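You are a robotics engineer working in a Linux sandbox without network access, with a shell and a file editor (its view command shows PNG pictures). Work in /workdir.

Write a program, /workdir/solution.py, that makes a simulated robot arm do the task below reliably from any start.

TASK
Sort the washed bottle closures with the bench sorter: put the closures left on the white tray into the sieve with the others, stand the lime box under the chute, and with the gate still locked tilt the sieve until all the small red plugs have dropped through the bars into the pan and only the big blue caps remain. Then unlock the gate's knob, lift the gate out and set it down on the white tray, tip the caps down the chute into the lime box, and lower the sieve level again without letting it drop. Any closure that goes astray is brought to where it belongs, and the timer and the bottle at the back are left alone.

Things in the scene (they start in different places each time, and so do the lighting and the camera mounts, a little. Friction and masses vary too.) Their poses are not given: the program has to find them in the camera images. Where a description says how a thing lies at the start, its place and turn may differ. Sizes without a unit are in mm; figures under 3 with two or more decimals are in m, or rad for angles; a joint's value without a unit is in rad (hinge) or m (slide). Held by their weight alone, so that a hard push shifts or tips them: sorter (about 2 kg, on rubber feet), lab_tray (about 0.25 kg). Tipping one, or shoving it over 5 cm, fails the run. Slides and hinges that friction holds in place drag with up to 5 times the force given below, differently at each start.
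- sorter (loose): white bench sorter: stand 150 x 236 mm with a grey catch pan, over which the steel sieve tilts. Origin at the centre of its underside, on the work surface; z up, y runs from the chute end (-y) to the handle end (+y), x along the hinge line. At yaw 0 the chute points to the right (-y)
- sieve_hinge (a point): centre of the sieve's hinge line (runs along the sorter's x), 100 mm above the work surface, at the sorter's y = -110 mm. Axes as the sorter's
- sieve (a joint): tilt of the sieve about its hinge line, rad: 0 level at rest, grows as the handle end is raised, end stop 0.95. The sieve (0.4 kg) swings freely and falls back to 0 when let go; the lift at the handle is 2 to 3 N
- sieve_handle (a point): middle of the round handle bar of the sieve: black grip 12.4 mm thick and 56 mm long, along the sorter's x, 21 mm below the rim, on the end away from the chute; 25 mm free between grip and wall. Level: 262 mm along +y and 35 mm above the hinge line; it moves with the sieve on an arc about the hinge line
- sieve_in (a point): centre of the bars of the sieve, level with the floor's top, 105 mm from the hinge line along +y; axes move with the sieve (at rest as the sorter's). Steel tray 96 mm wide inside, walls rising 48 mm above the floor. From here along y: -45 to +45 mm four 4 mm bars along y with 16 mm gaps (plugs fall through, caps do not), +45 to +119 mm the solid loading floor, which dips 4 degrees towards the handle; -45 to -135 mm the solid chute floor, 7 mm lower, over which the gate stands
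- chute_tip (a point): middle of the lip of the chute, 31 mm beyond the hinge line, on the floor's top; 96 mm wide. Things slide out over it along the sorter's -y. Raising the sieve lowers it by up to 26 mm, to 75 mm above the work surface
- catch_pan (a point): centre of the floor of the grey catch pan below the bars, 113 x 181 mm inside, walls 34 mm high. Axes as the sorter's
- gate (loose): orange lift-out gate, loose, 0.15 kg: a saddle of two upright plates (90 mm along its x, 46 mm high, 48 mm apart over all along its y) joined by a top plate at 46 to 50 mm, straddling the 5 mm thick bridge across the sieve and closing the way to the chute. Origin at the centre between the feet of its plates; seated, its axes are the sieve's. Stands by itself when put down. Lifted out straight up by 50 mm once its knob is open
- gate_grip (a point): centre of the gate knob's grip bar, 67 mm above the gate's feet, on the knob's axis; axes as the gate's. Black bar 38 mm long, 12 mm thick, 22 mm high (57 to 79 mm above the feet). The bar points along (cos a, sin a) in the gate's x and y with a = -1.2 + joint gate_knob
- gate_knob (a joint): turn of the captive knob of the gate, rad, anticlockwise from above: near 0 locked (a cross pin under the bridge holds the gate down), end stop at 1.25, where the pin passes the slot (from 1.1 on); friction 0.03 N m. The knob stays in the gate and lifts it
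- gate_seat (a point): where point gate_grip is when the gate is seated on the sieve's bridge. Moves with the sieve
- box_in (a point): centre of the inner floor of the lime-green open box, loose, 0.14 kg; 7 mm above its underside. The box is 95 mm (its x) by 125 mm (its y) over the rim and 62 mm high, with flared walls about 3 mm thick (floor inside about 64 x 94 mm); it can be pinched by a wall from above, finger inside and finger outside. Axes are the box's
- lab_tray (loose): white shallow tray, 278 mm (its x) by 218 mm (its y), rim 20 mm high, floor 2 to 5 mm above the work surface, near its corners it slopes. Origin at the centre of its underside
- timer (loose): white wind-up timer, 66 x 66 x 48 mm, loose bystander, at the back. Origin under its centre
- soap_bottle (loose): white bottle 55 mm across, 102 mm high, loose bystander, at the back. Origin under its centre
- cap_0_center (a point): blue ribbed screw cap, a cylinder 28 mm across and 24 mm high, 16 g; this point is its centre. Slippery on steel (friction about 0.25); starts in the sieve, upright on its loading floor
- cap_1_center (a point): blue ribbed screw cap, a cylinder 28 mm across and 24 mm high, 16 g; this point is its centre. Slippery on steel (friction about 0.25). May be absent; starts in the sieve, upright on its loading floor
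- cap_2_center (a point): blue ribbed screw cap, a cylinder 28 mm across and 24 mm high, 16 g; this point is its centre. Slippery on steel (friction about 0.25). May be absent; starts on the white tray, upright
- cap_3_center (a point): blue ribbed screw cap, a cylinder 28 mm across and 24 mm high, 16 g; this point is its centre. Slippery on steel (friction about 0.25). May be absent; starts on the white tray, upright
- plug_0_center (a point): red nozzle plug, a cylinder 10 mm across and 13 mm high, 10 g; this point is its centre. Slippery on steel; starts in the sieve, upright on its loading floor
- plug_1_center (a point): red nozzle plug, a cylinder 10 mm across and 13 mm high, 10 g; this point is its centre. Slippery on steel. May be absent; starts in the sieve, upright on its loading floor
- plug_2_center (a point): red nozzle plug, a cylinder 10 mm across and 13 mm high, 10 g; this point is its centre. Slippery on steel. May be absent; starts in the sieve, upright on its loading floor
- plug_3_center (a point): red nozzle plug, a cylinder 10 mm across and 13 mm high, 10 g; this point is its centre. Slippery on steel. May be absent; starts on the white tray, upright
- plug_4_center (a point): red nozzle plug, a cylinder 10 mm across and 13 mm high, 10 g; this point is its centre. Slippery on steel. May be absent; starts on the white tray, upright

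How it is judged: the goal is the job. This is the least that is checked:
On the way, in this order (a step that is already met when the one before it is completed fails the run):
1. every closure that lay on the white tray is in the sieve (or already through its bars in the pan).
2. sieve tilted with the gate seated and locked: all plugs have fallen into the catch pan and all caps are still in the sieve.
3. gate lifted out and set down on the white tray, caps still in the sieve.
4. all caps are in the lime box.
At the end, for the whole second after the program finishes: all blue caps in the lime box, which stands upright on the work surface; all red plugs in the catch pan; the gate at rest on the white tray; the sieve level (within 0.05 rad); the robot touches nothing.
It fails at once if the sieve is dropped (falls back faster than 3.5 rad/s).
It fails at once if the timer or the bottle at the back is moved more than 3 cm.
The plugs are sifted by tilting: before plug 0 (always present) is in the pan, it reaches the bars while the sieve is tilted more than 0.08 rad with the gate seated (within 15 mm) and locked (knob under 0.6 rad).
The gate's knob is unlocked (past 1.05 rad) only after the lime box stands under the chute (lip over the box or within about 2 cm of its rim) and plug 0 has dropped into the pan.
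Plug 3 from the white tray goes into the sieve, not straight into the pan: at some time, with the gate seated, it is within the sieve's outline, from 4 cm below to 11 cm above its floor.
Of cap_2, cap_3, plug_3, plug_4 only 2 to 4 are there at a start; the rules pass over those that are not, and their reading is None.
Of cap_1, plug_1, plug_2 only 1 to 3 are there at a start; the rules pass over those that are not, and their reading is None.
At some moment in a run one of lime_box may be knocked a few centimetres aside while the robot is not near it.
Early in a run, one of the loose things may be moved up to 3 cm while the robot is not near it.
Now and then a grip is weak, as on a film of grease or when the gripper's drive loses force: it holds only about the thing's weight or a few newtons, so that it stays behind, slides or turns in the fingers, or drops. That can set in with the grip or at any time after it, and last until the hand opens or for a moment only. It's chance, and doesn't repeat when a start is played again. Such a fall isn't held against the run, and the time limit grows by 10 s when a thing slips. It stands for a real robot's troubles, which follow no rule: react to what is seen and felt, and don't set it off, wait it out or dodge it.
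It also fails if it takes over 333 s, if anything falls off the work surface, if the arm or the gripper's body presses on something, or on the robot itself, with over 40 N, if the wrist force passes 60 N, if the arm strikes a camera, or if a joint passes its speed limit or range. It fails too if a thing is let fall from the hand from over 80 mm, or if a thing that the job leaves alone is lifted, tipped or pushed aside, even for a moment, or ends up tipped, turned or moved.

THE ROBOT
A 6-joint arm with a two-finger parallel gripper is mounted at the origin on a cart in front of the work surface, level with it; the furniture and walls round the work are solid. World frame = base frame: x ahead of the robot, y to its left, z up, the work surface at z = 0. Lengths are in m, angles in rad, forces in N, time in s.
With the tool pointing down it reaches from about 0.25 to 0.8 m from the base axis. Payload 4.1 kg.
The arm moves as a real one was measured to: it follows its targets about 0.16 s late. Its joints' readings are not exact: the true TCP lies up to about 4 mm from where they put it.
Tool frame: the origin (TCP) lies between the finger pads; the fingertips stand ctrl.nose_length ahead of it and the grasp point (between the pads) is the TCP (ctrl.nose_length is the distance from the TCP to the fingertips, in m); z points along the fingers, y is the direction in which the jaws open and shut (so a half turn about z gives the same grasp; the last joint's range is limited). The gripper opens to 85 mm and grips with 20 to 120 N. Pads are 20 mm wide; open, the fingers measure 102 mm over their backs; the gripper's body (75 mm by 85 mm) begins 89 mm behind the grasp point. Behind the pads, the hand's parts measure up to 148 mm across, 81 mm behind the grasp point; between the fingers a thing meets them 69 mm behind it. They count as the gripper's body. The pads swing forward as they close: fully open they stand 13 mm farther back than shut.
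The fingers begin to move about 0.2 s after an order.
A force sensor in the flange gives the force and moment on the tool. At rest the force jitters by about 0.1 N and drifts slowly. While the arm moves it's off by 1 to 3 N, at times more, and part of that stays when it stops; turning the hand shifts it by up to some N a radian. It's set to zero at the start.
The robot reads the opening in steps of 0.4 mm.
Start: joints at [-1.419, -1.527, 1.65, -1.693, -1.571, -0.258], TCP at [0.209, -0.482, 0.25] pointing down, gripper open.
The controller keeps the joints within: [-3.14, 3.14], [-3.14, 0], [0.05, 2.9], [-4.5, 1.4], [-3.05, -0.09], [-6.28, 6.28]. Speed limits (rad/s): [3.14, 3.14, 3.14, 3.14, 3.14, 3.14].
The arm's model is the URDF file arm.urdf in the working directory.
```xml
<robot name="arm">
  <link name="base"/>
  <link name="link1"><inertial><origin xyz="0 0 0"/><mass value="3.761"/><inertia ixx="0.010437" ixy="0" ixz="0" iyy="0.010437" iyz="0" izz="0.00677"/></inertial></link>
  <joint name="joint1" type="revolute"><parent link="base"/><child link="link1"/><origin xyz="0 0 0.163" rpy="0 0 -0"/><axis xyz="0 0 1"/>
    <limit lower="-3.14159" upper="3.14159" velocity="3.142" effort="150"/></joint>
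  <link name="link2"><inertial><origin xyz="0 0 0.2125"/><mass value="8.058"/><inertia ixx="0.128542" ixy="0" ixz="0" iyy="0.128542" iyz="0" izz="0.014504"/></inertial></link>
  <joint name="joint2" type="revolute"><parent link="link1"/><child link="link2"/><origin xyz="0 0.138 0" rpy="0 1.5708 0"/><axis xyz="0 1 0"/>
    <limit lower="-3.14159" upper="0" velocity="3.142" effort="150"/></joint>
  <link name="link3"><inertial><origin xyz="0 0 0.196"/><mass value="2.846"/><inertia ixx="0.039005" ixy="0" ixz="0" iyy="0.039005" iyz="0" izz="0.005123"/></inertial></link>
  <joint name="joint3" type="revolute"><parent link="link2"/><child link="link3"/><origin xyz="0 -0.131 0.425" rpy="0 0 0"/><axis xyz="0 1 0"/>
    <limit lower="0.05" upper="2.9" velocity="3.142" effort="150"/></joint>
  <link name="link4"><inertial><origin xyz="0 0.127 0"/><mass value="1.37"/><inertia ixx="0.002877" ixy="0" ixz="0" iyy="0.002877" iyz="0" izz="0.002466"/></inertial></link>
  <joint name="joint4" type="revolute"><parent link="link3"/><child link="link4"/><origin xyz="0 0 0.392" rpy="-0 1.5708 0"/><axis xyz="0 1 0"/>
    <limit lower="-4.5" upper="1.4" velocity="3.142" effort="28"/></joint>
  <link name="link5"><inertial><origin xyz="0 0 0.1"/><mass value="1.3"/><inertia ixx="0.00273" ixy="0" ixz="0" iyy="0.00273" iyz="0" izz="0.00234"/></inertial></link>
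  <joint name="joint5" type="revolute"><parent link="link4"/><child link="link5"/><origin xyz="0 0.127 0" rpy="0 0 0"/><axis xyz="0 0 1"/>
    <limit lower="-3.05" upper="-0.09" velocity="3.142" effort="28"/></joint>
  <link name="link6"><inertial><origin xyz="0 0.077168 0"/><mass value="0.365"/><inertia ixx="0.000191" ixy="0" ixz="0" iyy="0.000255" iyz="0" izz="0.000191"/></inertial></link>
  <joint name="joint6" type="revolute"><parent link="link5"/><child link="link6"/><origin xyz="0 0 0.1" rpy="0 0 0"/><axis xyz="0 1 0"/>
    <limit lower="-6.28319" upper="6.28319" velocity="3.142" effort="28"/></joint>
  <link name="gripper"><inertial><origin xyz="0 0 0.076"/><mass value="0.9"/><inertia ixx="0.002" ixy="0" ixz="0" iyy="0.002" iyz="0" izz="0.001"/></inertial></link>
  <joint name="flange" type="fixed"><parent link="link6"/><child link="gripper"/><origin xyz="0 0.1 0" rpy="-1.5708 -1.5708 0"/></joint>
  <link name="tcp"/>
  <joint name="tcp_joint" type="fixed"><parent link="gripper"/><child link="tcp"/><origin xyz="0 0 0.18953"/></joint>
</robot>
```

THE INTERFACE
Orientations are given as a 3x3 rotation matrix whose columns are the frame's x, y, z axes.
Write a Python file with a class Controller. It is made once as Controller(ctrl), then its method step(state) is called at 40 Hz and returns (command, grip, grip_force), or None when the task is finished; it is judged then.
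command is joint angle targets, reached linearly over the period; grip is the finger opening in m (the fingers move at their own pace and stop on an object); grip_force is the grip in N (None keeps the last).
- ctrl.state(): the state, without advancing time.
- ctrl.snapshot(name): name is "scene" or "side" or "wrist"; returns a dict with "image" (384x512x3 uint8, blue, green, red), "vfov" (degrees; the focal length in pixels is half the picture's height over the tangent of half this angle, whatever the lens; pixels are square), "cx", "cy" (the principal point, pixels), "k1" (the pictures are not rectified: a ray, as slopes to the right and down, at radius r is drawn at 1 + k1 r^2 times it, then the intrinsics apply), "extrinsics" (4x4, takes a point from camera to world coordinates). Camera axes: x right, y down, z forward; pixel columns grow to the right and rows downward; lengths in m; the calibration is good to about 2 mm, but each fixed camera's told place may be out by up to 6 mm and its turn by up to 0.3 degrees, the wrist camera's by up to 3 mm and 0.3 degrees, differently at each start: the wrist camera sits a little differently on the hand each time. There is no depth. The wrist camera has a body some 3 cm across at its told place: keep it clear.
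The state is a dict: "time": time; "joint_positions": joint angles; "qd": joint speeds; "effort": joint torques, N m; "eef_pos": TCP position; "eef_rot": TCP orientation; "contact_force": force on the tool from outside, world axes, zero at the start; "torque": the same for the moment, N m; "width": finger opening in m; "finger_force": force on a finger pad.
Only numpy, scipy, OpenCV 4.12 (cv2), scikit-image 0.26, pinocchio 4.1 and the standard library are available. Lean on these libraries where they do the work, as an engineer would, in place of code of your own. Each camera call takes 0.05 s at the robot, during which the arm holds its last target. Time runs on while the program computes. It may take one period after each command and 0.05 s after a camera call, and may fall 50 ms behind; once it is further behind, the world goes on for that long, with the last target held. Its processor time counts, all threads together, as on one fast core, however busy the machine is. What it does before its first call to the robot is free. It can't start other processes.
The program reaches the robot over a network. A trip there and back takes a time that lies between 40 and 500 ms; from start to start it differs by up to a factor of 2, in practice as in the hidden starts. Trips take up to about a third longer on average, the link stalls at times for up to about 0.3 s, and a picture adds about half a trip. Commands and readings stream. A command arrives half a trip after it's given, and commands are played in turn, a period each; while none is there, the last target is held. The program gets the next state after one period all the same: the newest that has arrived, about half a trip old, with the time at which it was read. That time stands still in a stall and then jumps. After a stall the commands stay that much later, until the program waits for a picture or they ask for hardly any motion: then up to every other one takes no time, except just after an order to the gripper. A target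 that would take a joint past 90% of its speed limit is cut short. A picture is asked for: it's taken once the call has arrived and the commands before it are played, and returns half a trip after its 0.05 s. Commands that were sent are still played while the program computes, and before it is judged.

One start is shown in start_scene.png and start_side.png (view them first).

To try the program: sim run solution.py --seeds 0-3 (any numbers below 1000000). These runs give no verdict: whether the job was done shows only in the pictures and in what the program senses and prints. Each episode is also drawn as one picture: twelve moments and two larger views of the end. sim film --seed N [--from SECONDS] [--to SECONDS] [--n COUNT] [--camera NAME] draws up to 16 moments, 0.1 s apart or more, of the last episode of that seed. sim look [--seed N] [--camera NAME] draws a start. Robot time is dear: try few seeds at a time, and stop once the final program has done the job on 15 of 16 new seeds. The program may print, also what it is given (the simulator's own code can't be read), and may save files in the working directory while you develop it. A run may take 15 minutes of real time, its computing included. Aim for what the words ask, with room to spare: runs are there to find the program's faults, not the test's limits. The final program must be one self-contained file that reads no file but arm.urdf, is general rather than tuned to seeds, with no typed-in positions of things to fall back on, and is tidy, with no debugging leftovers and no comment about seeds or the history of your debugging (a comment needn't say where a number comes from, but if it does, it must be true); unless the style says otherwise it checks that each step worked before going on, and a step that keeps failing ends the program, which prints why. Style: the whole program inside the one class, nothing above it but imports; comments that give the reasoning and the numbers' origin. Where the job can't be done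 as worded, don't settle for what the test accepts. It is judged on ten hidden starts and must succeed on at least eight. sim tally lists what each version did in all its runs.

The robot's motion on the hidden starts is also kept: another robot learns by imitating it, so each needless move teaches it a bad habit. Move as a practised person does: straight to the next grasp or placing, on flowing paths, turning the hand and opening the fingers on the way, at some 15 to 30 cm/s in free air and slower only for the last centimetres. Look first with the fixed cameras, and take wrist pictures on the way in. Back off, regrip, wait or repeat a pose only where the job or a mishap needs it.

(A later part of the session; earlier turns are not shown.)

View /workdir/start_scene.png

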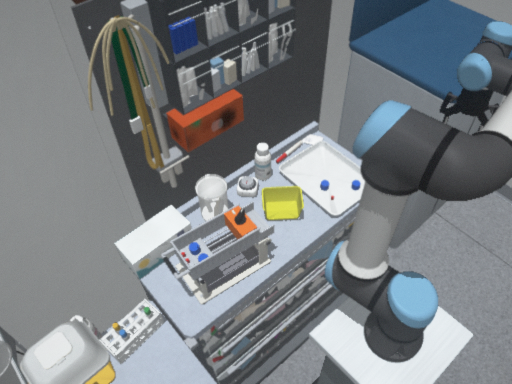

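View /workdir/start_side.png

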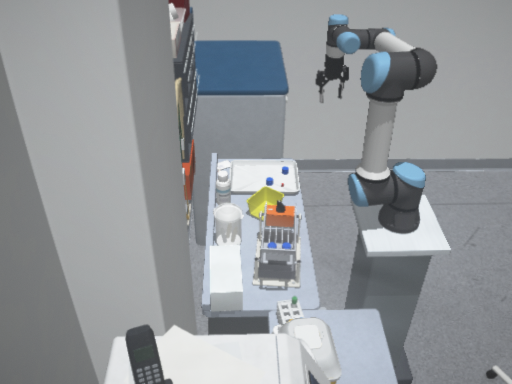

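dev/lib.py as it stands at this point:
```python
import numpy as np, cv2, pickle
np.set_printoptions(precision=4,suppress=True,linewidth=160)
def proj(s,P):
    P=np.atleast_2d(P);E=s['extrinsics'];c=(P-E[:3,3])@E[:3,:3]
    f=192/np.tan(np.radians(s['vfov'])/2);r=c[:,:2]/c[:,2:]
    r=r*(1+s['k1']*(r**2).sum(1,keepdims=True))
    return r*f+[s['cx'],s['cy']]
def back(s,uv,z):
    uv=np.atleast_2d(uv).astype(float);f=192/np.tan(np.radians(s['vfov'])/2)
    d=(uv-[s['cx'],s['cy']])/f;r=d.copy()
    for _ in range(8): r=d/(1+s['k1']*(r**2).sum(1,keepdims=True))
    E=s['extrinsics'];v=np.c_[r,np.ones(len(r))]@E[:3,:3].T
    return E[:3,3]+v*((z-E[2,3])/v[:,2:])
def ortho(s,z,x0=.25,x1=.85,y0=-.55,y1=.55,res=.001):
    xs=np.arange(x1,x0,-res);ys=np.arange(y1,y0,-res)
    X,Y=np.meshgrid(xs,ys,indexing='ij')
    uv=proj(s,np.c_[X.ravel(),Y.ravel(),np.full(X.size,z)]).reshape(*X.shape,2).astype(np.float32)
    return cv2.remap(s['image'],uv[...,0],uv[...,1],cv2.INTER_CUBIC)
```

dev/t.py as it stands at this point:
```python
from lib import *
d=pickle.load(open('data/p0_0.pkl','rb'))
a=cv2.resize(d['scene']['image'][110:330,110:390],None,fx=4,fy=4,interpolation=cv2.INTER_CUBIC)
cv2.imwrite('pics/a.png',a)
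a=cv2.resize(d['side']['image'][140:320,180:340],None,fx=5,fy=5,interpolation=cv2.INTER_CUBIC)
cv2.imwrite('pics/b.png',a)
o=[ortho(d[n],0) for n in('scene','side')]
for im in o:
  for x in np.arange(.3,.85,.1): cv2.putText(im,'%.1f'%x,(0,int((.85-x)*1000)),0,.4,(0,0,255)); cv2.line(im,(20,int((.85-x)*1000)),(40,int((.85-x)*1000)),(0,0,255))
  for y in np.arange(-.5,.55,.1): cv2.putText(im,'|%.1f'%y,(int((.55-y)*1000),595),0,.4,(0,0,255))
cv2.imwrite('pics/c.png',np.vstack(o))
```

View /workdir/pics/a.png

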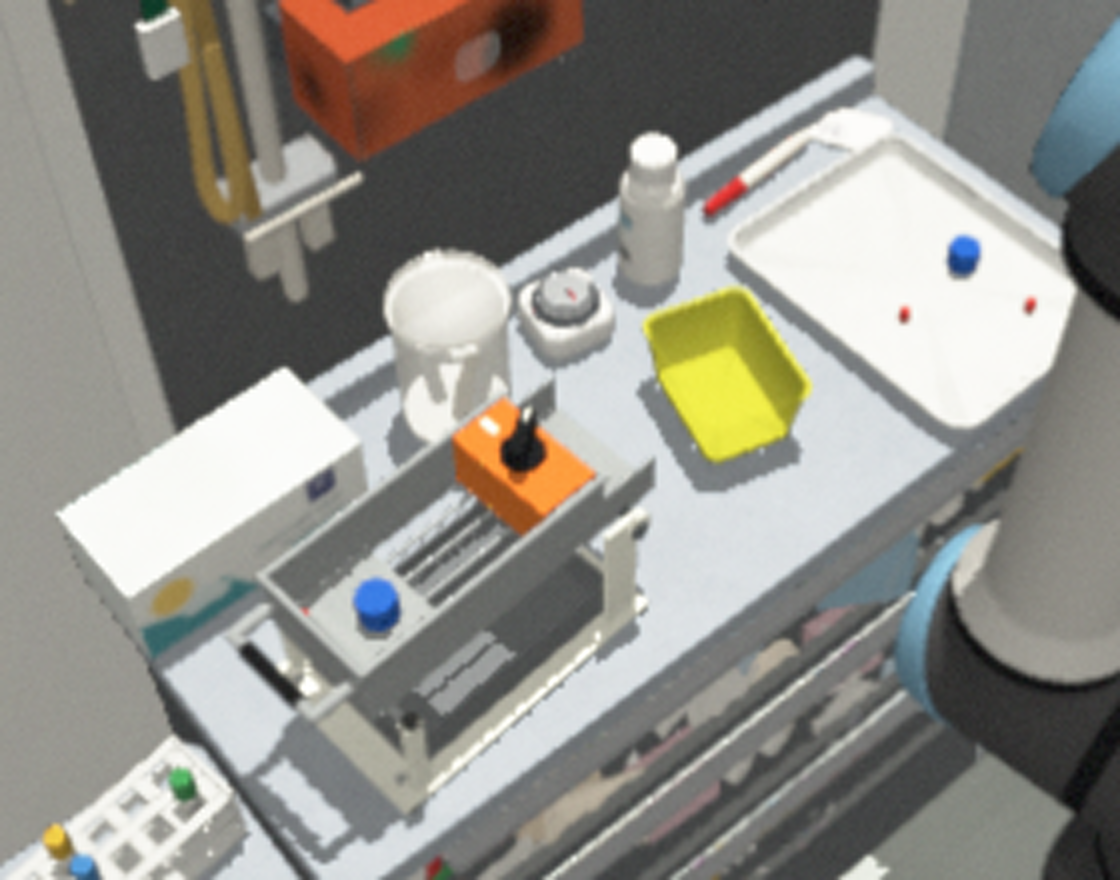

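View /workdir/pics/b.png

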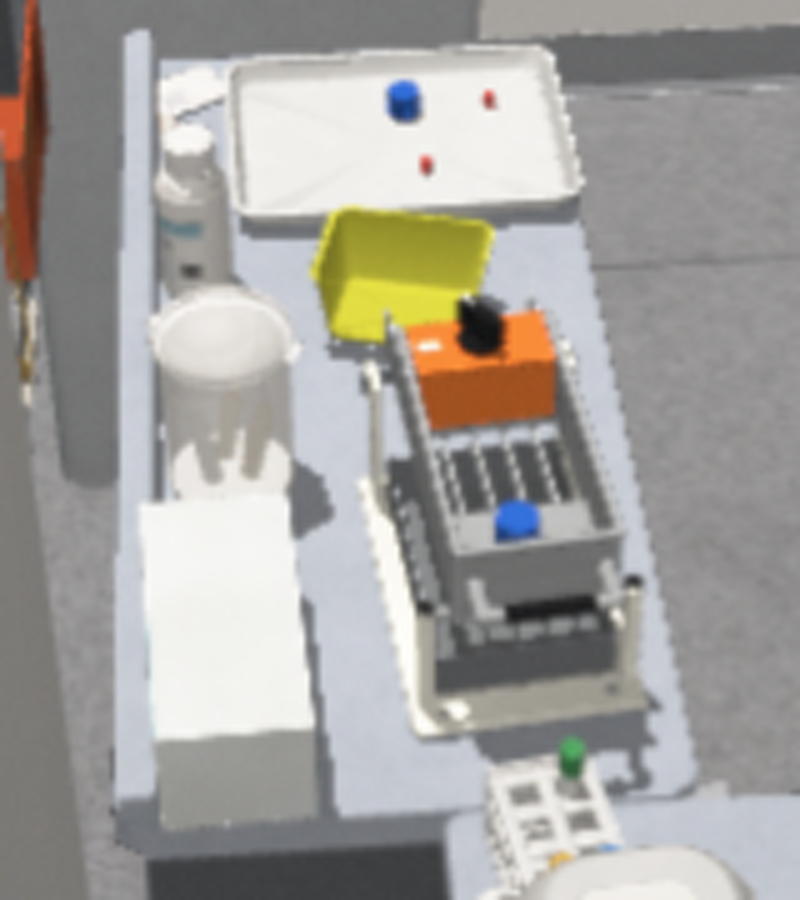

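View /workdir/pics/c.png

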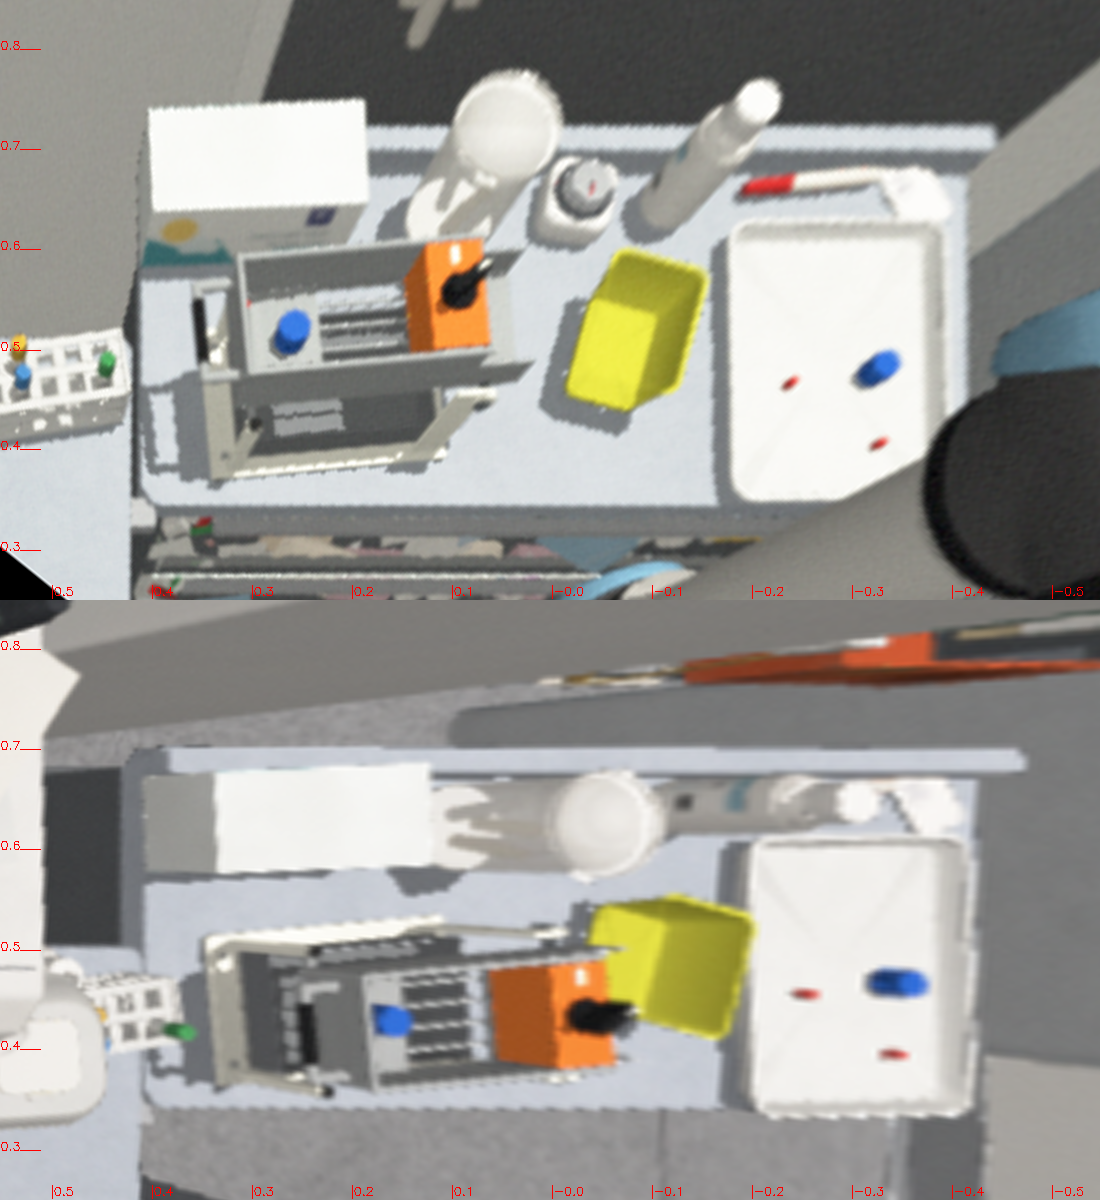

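```bash
cd /workdir; rm pics/look*; for s in $(seq 2 21); do sim look --seed $s; done | tail -2; python - <<'E'
import cv2,numpy as np,glob,re
f=sorted(glob.glob('pics/look_*.png'),key=lambda s:int(re.findall(r'\d+',s)[0]))
ims=[cv2.resize(cv2.imread(a)[115:325,130:390],None,fx=1.5,fy=1.5,interpolation=cv2.INTER_CUBIC) for a in f]
cv2.imwrite('pics/a.png',np.vstack([np.hstack(ims[i:i+5]) for i in range(0,20,5)]))
E
cat > dev/probe1.py <<'E'
import numpy as np, pickle, os, pinocchio as pin, cv2
from scipy.spatial.transform import Rotation as Rot
class Controller:
    def __init__(s, ctrl):
        s.c=ctrl; s.m=pin.buildModelFromUrdf('arm.urdf'); s.d=s.m.createData(); s.f=s.m.getFrameId('tcp')
        s.g=s.run(); s.log=[]; s.pics=[]; s.w=0.085
    def R(s,p): return Rot.from_rotvec([p[3],p[4],0]).as_matrix()@Rot.from_euler('z',p[5]).as_matrix()@np.diag([1,-1,-1.])
    def ik(s,p):
        q=s.q.copy();R=s.R(p)
        for _ in range(5):
            J=pin.computeFrameJacobian(s.m,s.d,q,s.f,pin.LOCAL_WORLD_ALIGNED); pin.framesForwardKinematics(s.m,s.d,q);T=s.d.oMf[s.f]
            q=q+np.linalg.solve(J,np.r_[p[:3]-T.translation,pin.log3(R@T.rotation.T)])
        return q
    def mv(s,p,w=None,wait=0):
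        p=np.array(p,float);a=s.p.copy();n=int(40*max(.6,np.linalg.norm(p[:3]-a[:3])/.2,np.linalg.norm(p[3:]-a[3:])/.9))
        if w is not None: s.w=w
        for i in range(1,n+1):
            u=i/n;s.p=a+(p-a)*(3*u*u-2*u**3);s.q=s.ik(s.p);yield
        for i in range(wait): yield
    def snap(s,*ns):
        for n in ns:
            d=s.c.snapshot(n);d['name']=n;d['st']=s.c.state();d['p']=s.p.copy();s.pics.append(d)
    def run(s):
        st=s.st;s.q=st['joint_positions'].copy();R=st['eef_rot'];s.p=np.r_[st['eef_pos'],0,0,np.arctan2(R[1,0],R[0,0])]
        s.snap('scene','side','wrist')
        yield from s.mv([.45,-.29,.14,0,0,0]); s.snap('wrist')
        yield from s.mv([.45,-.29,.14,0,0,0]); s.snap('wrist')
        yield from s.mv([.47,-.08,.2,0,0,0],w=.04,wait=10); s.snap('wrist','scene','side')
        yield from s.mv([.44,.0,.27,0,0,0],w=.02,wait=10); s.snap('wrist')
        yield from s.mv([.44,.14,.25,0,0,-1.2],w=0,wait=10); s.snap('wrist')
        yield from s.mv([.44,.25,.25,0,0,0],w=.085,wait=20); s.snap('wrist','scene','side')
        yield from s.mv([.44,.42,.22,-.55,0,0],w=.024,wait=20); s.snap('wrist','scene','side')
        yield from s.mv([.36,.25,.25,0,-.5,0],w=.085,wait=20); s.snap('wrist')
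        yield from s.mv([.44,.0,.22,.6,0,0],w=.085,wait=20); s.snap('wrist')
        k=len([f for f in os.listdir('data') if f.startswith('p1_')])
        pickle.dump((s.pics,s.log),open(f'data/p1_{k}.pkl','wb'))
    def step(s, st):
        s.st=st
        try: next(s.g)
        except StopIteration: return None
        s.log.append((st,s.p.copy(),s.w))
        return s.q,s.w,40
E
sim run dev/probe1.py --seeds 0
```

View /workdir/pics/a.png

```text
picture: /workdir/pics/look_24.png
picture: /workdir/pics/look_25.png
seed 0: ran (19.08 s)
  peaks (forces smoothed over 0.04 s; joint_speed as a share of its limit): {'wrist_N': 1.89, 'joint_speed': 0.54}
seed 0 drawn, picture: /workdir/pics/film_3_0.png
1 run
```

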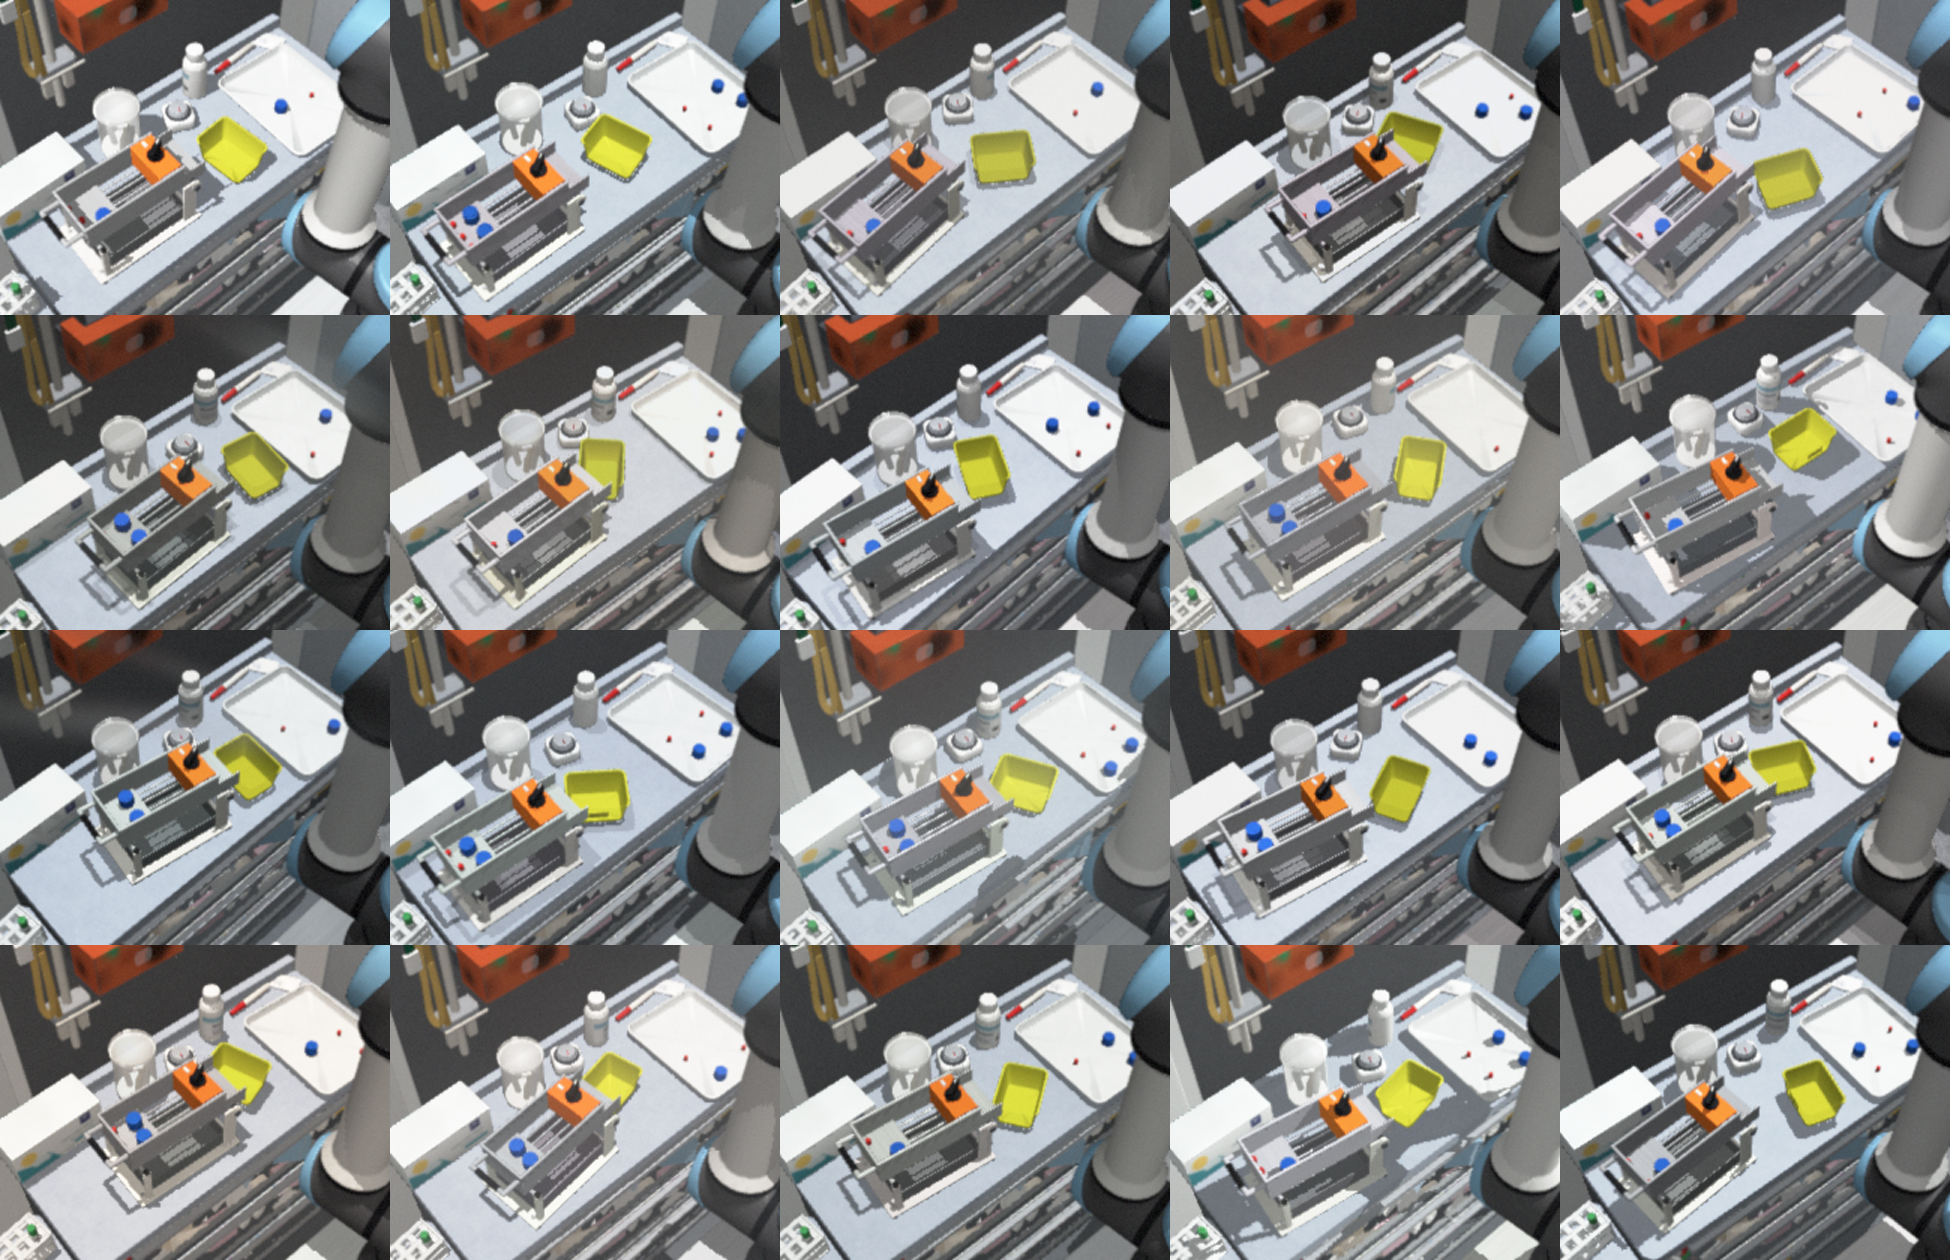

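```bash
cd /workdir; cat > dev/t.py <<'E'
from lib import *
P,L=pickle.load(open('data/p1_0.pkl','rb'))
W=[p for p in P if p['name']=='wrist']
ims=[cv2.resize(w['image'],None,fx=1.75,fy=1.75,interpolation=cv2.INTER_CUBIC) for w in W]
cv2.imwrite('pics/a.png',np.vstack([np.hstack([ims[1],ims[3]]),np.hstack([ims[4],ims[5]])]))
cv2.imwrite('pics/b.png',np.vstack([np.hstack([ims[6],ims[7]]),np.hstack([ims[8],ims[9]])]))
for w in W:
    st=w['st'];T=np.eye(4);T[:3,:3]=st['eef_rot'];T[:3,3]=st['eef_pos']
    print(st['time'],w['p'],st['eef_pos'],st['width'],(np.linalg.inv(T)@w['extrinsics'])[:3,3],st['contact_force'])
for st,p,w in L[::6]: print('%.3f'%st['time'],p[:3],st['eef_pos'],w,'%.4f'%st['width'],st['contact_force'],'%.2f'%st['finger_force'])
E
python dev/t.py
```

View /workdir/pics/a.png

View /workdir/pics/b.png

```text
0.8167 [ 0.2092 -0.4815  0.2501  0.      0.     -1.161 ] [ 0.2092 -0.4815  0.2502] 0.08523800000000001 [ 0.0825  0.0006 -0.1702] [-0.0846 -0.3559 -0.133 ]
2.8 [ 0.45 -0.29  0.14  0.    0.    0.  ] [ 0.4485 -0.2911  0.1407] 0.084847 [ 0.0766  0.0079 -0.1729] [-6.1784 -2.5769 -0.7069]
3.7167 [ 0.45 -0.29  0.14  0.    0.    0.  ] [ 0.45 -0.29  0.14] 0.084847 [ 0.0825  0.0006 -0.1702] [-6.5515 -2.3933 -0.3692]
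5.325 [ 0.47 -0.08  0.2   0.    0.    0.  ] [ 0.47   -0.0802  0.1999] 0.039882 [ 0.0824  0.0014 -0.17  ] [-6.6735 -2.7817 -0.5627]
7.075 [0.44 0.   0.27 0.   0.   0.  ] [ 0.4401 -0.0002  0.2699] 0.019941 [ 0.0828  0.0013 -0.1697] [-6.8821 -2.7569 -0.3532]
8.9583 [ 0.44  0.14  0.25  0.    0.   -1.2 ] [0.44   0.1399 0.25  ] 0.0 [ 0.0829  0.0004 -0.1703] [ 0.1666 -0.2319 -0.0158]
11.0833 [0.44 0.25 0.25 0.   0.   0.  ] [0.44 0.25 0.25] 0.084847 [ 0.0825  0.0006 -0.1702] [-6.7815 -2.9079 -0.1661]
13.3083 [ 0.44  0.42  0.22 -0.55  0.    0.  ] [0.44 0.42 0.22] 0.023851 [ 0.0825  0.0006 -0.1702] [-6.5097 -3.8495 -1.8668]
15.5833 [ 0.36  0.25  0.25  0.   -0.5   0.  ] [0.36 0.25 0.25] 0.084847 [ 0.0825  0.0005 -0.1702] [-5.6379 -2.6629 -2.8682]
17.6833 [0.44 0.   0.22 0.6  0.   0.  ] [0.44 0.   0.22] 0.084847 [ 0.0825  0.0006 -0.1702] [-7.468  -3.2657  1.4755]
0.000 [ 0.2093 -0.4814  0.2501] [ 0.2092 -0.4815  0.2501] 0.085 0.0852 [0. 0. 0.] 0.00
0.983 [ 0.2169 -0.4753  0.2466] [ 0.2092 -0.4815  0.2502] 0.085 0.0852 [ 0.0272 -0.005   0.0503] 0.00
1.125 [ 0.2342 -0.4616  0.2387] [ 0.2096 -0.4812  0.25  ] 0.085 0.0852 [-0.5036 -0.1012 -0.0467] 0.00
1.275 [ 0.2589 -0.442   0.2274] [ 0.2153 -0.4767  0.2473] 0.085 0.0848 [-1.4819 -0.5493  0.5715] 0.00
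1.433 [ 0.2886 -0.4183  0.2138] [ 0.2311 -0.4643  0.2402] 0.085 0.0848 [-1.2001 -1.2317 -0.1158] 0.00
1.558 [ 0.3212 -0.3924  0.1989] [ 0.2498 -0.4497  0.2317] 0.085 0.0848 [-3.1006  0.5031  0.2847] 0.00
1.742 [ 0.3544 -0.366   0.1837] [ 0.2798 -0.4258  0.2179] 0.085 0.0848 [-2.437   0.0871  0.3817] 0.00
1.875 [ 0.3859 -0.341   0.1693] [ 0.3044 -0.4065  0.2068] 0.085 0.0848 [-3.0888 -0.5521  0.0819] 0.00
2.025 [ 0.4134 -0.3191  0.1567] [ 0.3365 -0.3811  0.1921] 0.085 0.0848 [-3.0878  0.0349 -0.9985] 0.00
2.158 [ 0.4347 -0.3022  0.147 ] [ 0.3652 -0.3583  0.179 ] 0.085 0.0848 [-5.6979 -0.5277 -0.8646] 0.00
2.308 [ 0.4474 -0.2921  0.1412] [ 0.3951 -0.3344  0.1653] 0.085 0.0848 [-5.3961 -0.2422  1.1934] 0.00
2.800 [ 0.45 -0.29  0.14] [ 0.4485 -0.2911  0.1407] 0.085 0.0848 [-6.1784 -2.5769 -0.7069] 0.00
2.992 [ 0.45 -0.29  0.14] [ 0.4499 -0.2901  0.1401] 0.085 0.0848 [-6.78   -2.6552 -0.2381] 0.00
3.142 [ 0.45 -0.29  0.14] [ 0.45 -0.29  0.14] 0.085 0.0848 [-6.2987 -2.6463 -0.2458] 0.00
3.267 [ 0.45 -0.29  0.14] [ 0.45 -0.29  0.14] 0.085 0.0848 [-6.2838 -2.5193 -0.1895] 0.00
3.742 [ 0.4501 -0.2887  0.1404] [ 0.45 -0.29  0.14] 0.04 0.0848 [-6.6702 -2.8376 -0.1227] 0.00
3.900 [ 0.4518 -0.2709  0.1455] [ 0.45 -0.29  0.14] 0.04 0.0848 [-6.4403 -2.9342 -0.3953] 0.00
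4.050 [ 0.455  -0.2377  0.1549] [ 0.4502 -0.2874  0.1407] 0.04 0.0848 [-6.8395 -3.1974 -0.5381] 0.00
4.192 [ 0.459  -0.196   0.1669] [ 0.4515 -0.2745  0.1443] 0.04 0.0680 [-6.338  -3.7557 -0.3356] 0.00
4.342 [ 0.4631 -0.1525  0.1793] [ 0.4541 -0.2493  0.1516] 0.04 0.0454 [-7.5489 -3.6536 -1.4771] 0.00
4.492 [ 0.4667 -0.1142  0.1902] [ 0.4575 -0.2152  0.1614] 0.04 0.0399 [-6.4861 -2.6559 -1.0035] 0.00
4.642 [ 0.4693 -0.0879  0.1978] [ 0.4617 -0.1739  0.1732] 0.04 0.0399 [-5.5528 -2.9938 -0.6893] 0.00
4.800 [ 0.47 -0.08  0.2 ] [ 0.4658 -0.1314  0.1854] 0.04 0.0399 [-7.0677 -2.8135 -0.7892] 0.00
4.908 [ 0.47 -0.08  0.2 ] [ 0.4679 -0.1075  0.1923] 0.04 0.0399 [-5.7003 -2.5005  0.0512] 0.00
5.975 [ 0.4687 -0.0766  0.203 ] [ 0.47 -0.08  0.2 ] 0.02 0.0399 [-6.8984 -2.801  -0.146 ] 0.00
6.108 [ 0.4605 -0.0547  0.2221] [ 0.47 -0.08  0.2 ] 0.02 0.0399 [-6.851  -3.0915 -0.0338] 0.00
6.275 [ 0.4495 -0.0253  0.2479] [ 0.469  -0.0776  0.202 ] 0.02 0.0399 [-6.921  -3.2388 -0.7638] 0.00
6.392 [ 0.4413 -0.0034  0.267 ] [ 0.4654 -0.0679  0.2103] 0.02 0.0278 [-6.4909 -4.1683 -1.4589] 0.00
6.558 [0.44 0.   0.27] [ 0.4558 -0.0408  0.2342] 0.02 0.0199 [-8.6513 -4.5705 -0.8207] 0.00
6.717 [0.44 0.   0.27] [ 0.4459 -0.0143  0.2576] 0.02 0.0199 [-6.6023 -2.6983  1.1337] 0.00
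7.175 [0.44   0.0035 0.2695] [ 0.44   -0.0001  0.27  ] 0 0.0199 [-7.0957 -2.3983 -0.4888] 0.00
7.325 [0.44   0.0156 0.2678] [0.44 0.   0.27] 0 0.0199 [-6.5456 -2.6424 -0.2701] 0.00
7.475 [0.44   0.034  0.2651] [0.44   0.0025 0.2697] 0 0.0176 [-6.4069 -2.4054 -0.3565] 0.00
7.625 [0.44   0.0562 0.262 ] [0.4401 0.0107 0.2685] 0 0.0000 [-6.839  -2.4733 -1.2809] 0.00
7.742 [0.44   0.0799 0.2586] [0.4401 0.0222 0.2668] 0 0.0000 [-6.3543 -1.5435  0.2843] 0.00
7.917 [0.44   0.1025 0.2554] [0.4402 0.0452 0.2636] 0 0.0000 [-5.4399  1.1355  0.8838] 0.00
8.067 [0.44   0.1217 0.2526] [0.4402 0.0681 0.2603] 0 0.0000 [-4.8365  0.6506 -0.1422] 0.00
8.233 [0.44   0.135  0.2507] [0.4402 0.0935 0.2567] 0 0.0000 [-2.6378 -0.1222  0.8777] 0.00
8.367 [0.44 0.14 0.25] [0.4402 0.1119 0.254 ] 0 0.0000 [-2.0666 -1.2048 -0.5353] 0.00
8.517 [0.44 0.14 0.25] [0.4401 0.1281 0.2517] 0 0.0000 [-1.474   0.6482 -0.1933] 0.00
8.983 [0.44   0.1405 0.25  ] [0.44 0.14 0.25] 0.085 0.0000 [-0.2367 -0.3319  0.1937] 0.00
9.125 [0.44   0.1468 0.25  ] [0.44 0.14 0.25] 0.085 0.0000 [-0.1988 -0.1088  0.1766] 0.00
9.283 [0.44  0.159 0.25 ] [0.44   0.1405 0.25  ] 0.085 0.0000 [ 0.0314 -0.4903  0.2957] 0.00
9.408 [0.44   0.1752 0.25  ] [0.44   0.1435 0.25  ] 0.085 0.0133 [-0.9188 -0.6327  0.6956] 0.00
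9.592 [0.44   0.1934 0.25  ] [0.4401 0.1552 0.25  ] 0.085 0.0411 [ 0.3662 -0.6517  0.6727] 0.00
9.733 [0.44   0.2119 0.25  ] [0.4401 0.1667 0.25  ] 0.085 0.0622 [-1.7541 -0.3167 -0.2934] 0.00
9.883 [0.44   0.2286 0.25  ] [0.4401 0.1825 0.25  ] 0.085 0.0841 [-3.6287 -0.9239 -0.2252] 0.00
10.042 [0.44   0.2416 0.25  ] [0.4402 0.2016 0.2501] 0.085 0.0848 [-4.0971  0.5374 -0.4808] 0.00
10.183 [0.44  0.249 0.25 ] [0.4401 0.2182 0.25  ] 0.085 0.0848 [-5.5796  0.0612 -0.2059] 0.00
10.308 [0.44 0.25 0.25] [0.4401 0.2311 0.25  ] 0.085 0.0848 [-6.1599 -2.5639 -0.0885] 0.00
10.492 [0.44 0.25 0.25] [0.44   0.2446 0.25  ] 0.085 0.0848 [-6.4768 -2.9164 -0.2498] 0.00
10.642 [0.44 0.25 0.25] [0.44  0.249 0.25 ] 0.085 0.0848 [-6.4017 -3.653  -0.2   ] 0.00
10.742 [0.44   0.2504 0.2499] [0.44   0.2497 0.25  ] 0.024 0.0848 [-6.5933 -2.9849  0.1879] 0.00
11.817 [0.44   0.2687 0.2467] [0.44 0.25 0.25] 0.024 0.0848 [-6.6995 -2.8473 -0.3167] 0.00
11.983 [0.44   0.3056 0.2402] [0.44   0.2512 0.2497] 0.024 0.0848 [-6.4481 -4.4241  0.0855] 0.00
12.125 [0.44   0.3499 0.2324] [0.4402 0.2642 0.2476] 0.024 0.0716 [-5.9622 -5.1762 -0.5628] 0.00
12.283 [0.44   0.3906 0.2252] [0.4403 0.2921 0.2427] 0.024 0.0477 [-6.5065 -4.2017 -0.9252] 0.00
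12.425 [0.44   0.4163 0.2207] [0.4407 0.3278 0.2366] 0.024 0.0266 [-7.195  -2.231  -0.9022] 0.00
12.583 [0.44 0.42 0.22] [0.4409 0.3719 0.229 ] 0.024 0.0239 [-6.4475 -1.7952 -1.9183] 0.00
12.700 [0.44 0.42 0.22] [0.4407 0.3985 0.224 ] 0.024 0.0239 [-6.9182 -3.281  -1.9836] 0.00
12.875 [0.44 0.42 0.22] [0.4401 0.4171 0.22  ] 0.024 0.0239 [-7.2323 -2.8337 -2.0821] 0.00
13.033 [0.4398 0.4197 0.2201] [0.44   0.4197 0.2199] 0.085 0.0239 [-6.5069 -3.8565 -1.7707] 0.00
13.967 [0.4329 0.4048 0.2227] [0.44 0.42 0.22] 0.085 0.0239 [-6.8469 -4.034  -1.7796] 0.00
14.158 [0.4183 0.3739 0.2281] [0.4395 0.4187 0.22  ] 0.085 0.0239 [-6.0558 -2.0766 -2.0528] 0.00
14.283 [0.4   0.335 0.235] [0.4354 0.4094 0.2215] 0.085 0.0348 [-5.5368 -2.0295 -2.3552] 0.00
14.450 [0.3817 0.2961 0.2419] [0.4223 0.3804 0.2276] 0.085 0.0598 [-6.2687 -1.7141 -2.7204] 0.00
14.600 [0.3671 0.2652 0.2473] [0.4059 0.3451 0.2345] 0.085 0.0825 [-6.0768 -1.786  -1.7276] 0.00
14.750 [0.3602 0.2503 0.2499] [0.3879 0.3068 0.2413] 0.085 0.0848 [-6.5849 -3.652  -2.1418] 0.00
14.883 [0.36 0.25 0.25] [0.3737 0.2776 0.2461] 0.085 0.0848 [-7.1348 -4.7991 -3.8146] 0.00
15.042 [0.36 0.25 0.25] [0.3634 0.2567 0.2492] 0.085 0.0848 [-7.6876 -4.1261 -2.7115] 0.00
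15.200 [0.36 0.25 0.25] [0.3605 0.2509 0.25  ] 0.085 0.0848 [-5.9661 -3.1273 -2.3798] 0.00
15.633 [0.3608 0.2476 0.2497] [0.36 0.25 0.25] 0.085 0.0848 [-5.5095 -2.6089 -2.9488] 0.00
15.808 [0.3664 0.2301 0.2476] [0.36 0.25 0.25] 0.085 0.0848 [-5.6962 -2.8932 -2.8234] 0.00
15.958 [0.3761 0.1996 0.244 ] [0.3609 0.247  0.2495] 0.085 0.0848 [-6.0381 -0.9937 -2.7959] 0.00
16.117 [0.3886 0.1606 0.2393] [0.3662 0.2304 0.2472] 0.085 0.0848 [-5.8067 -1.2514 -1.7693] 0.00
16.258 [0.4023 0.1178 0.2341] [0.3748 0.2034 0.2433] 0.085 0.0848 [-6.3452 -2.0334 -2.5233] 0.00
16.400 [0.4158 0.0757 0.2291] [0.3857 0.1695 0.2387] 0.085 0.0848 [-8.4513 -2.8957 -0.4415] 0.00
16.542 [0.4275 0.0391 0.2247] [0.3971 0.1343 0.2346] 0.085 0.0848 [-7.5406 -1.0532 -0.4704] 0.00
16.717 [0.436  0.0124 0.2215] [0.4091 0.0974 0.2309] 0.085 0.0848 [-7.429   0.036  -0.0889] 0.00
16.825 [0.4399 0.0003 0.22  ] [0.4176 0.0714 0.228 ] 0.085 0.0848 [-5.6895 -1.1306  2.3267] 0.00
16.992 [0.44 0.   0.22] [0.4296 0.0339 0.2239] 0.085 0.0848 [-6.0835 -3.8439  1.5223] 0.00
17.150 [0.44 0.   0.22] [0.4371 0.0098 0.221 ] 0.085 0.0848 [-6.916  -3.203   2.1981] 0.00
17.308 [0.44 0.   0.22] [0.4396 0.0014 0.22  ] 0.085 0.0848 [-7.3716 -3.0559  1.7573] 0.00
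```

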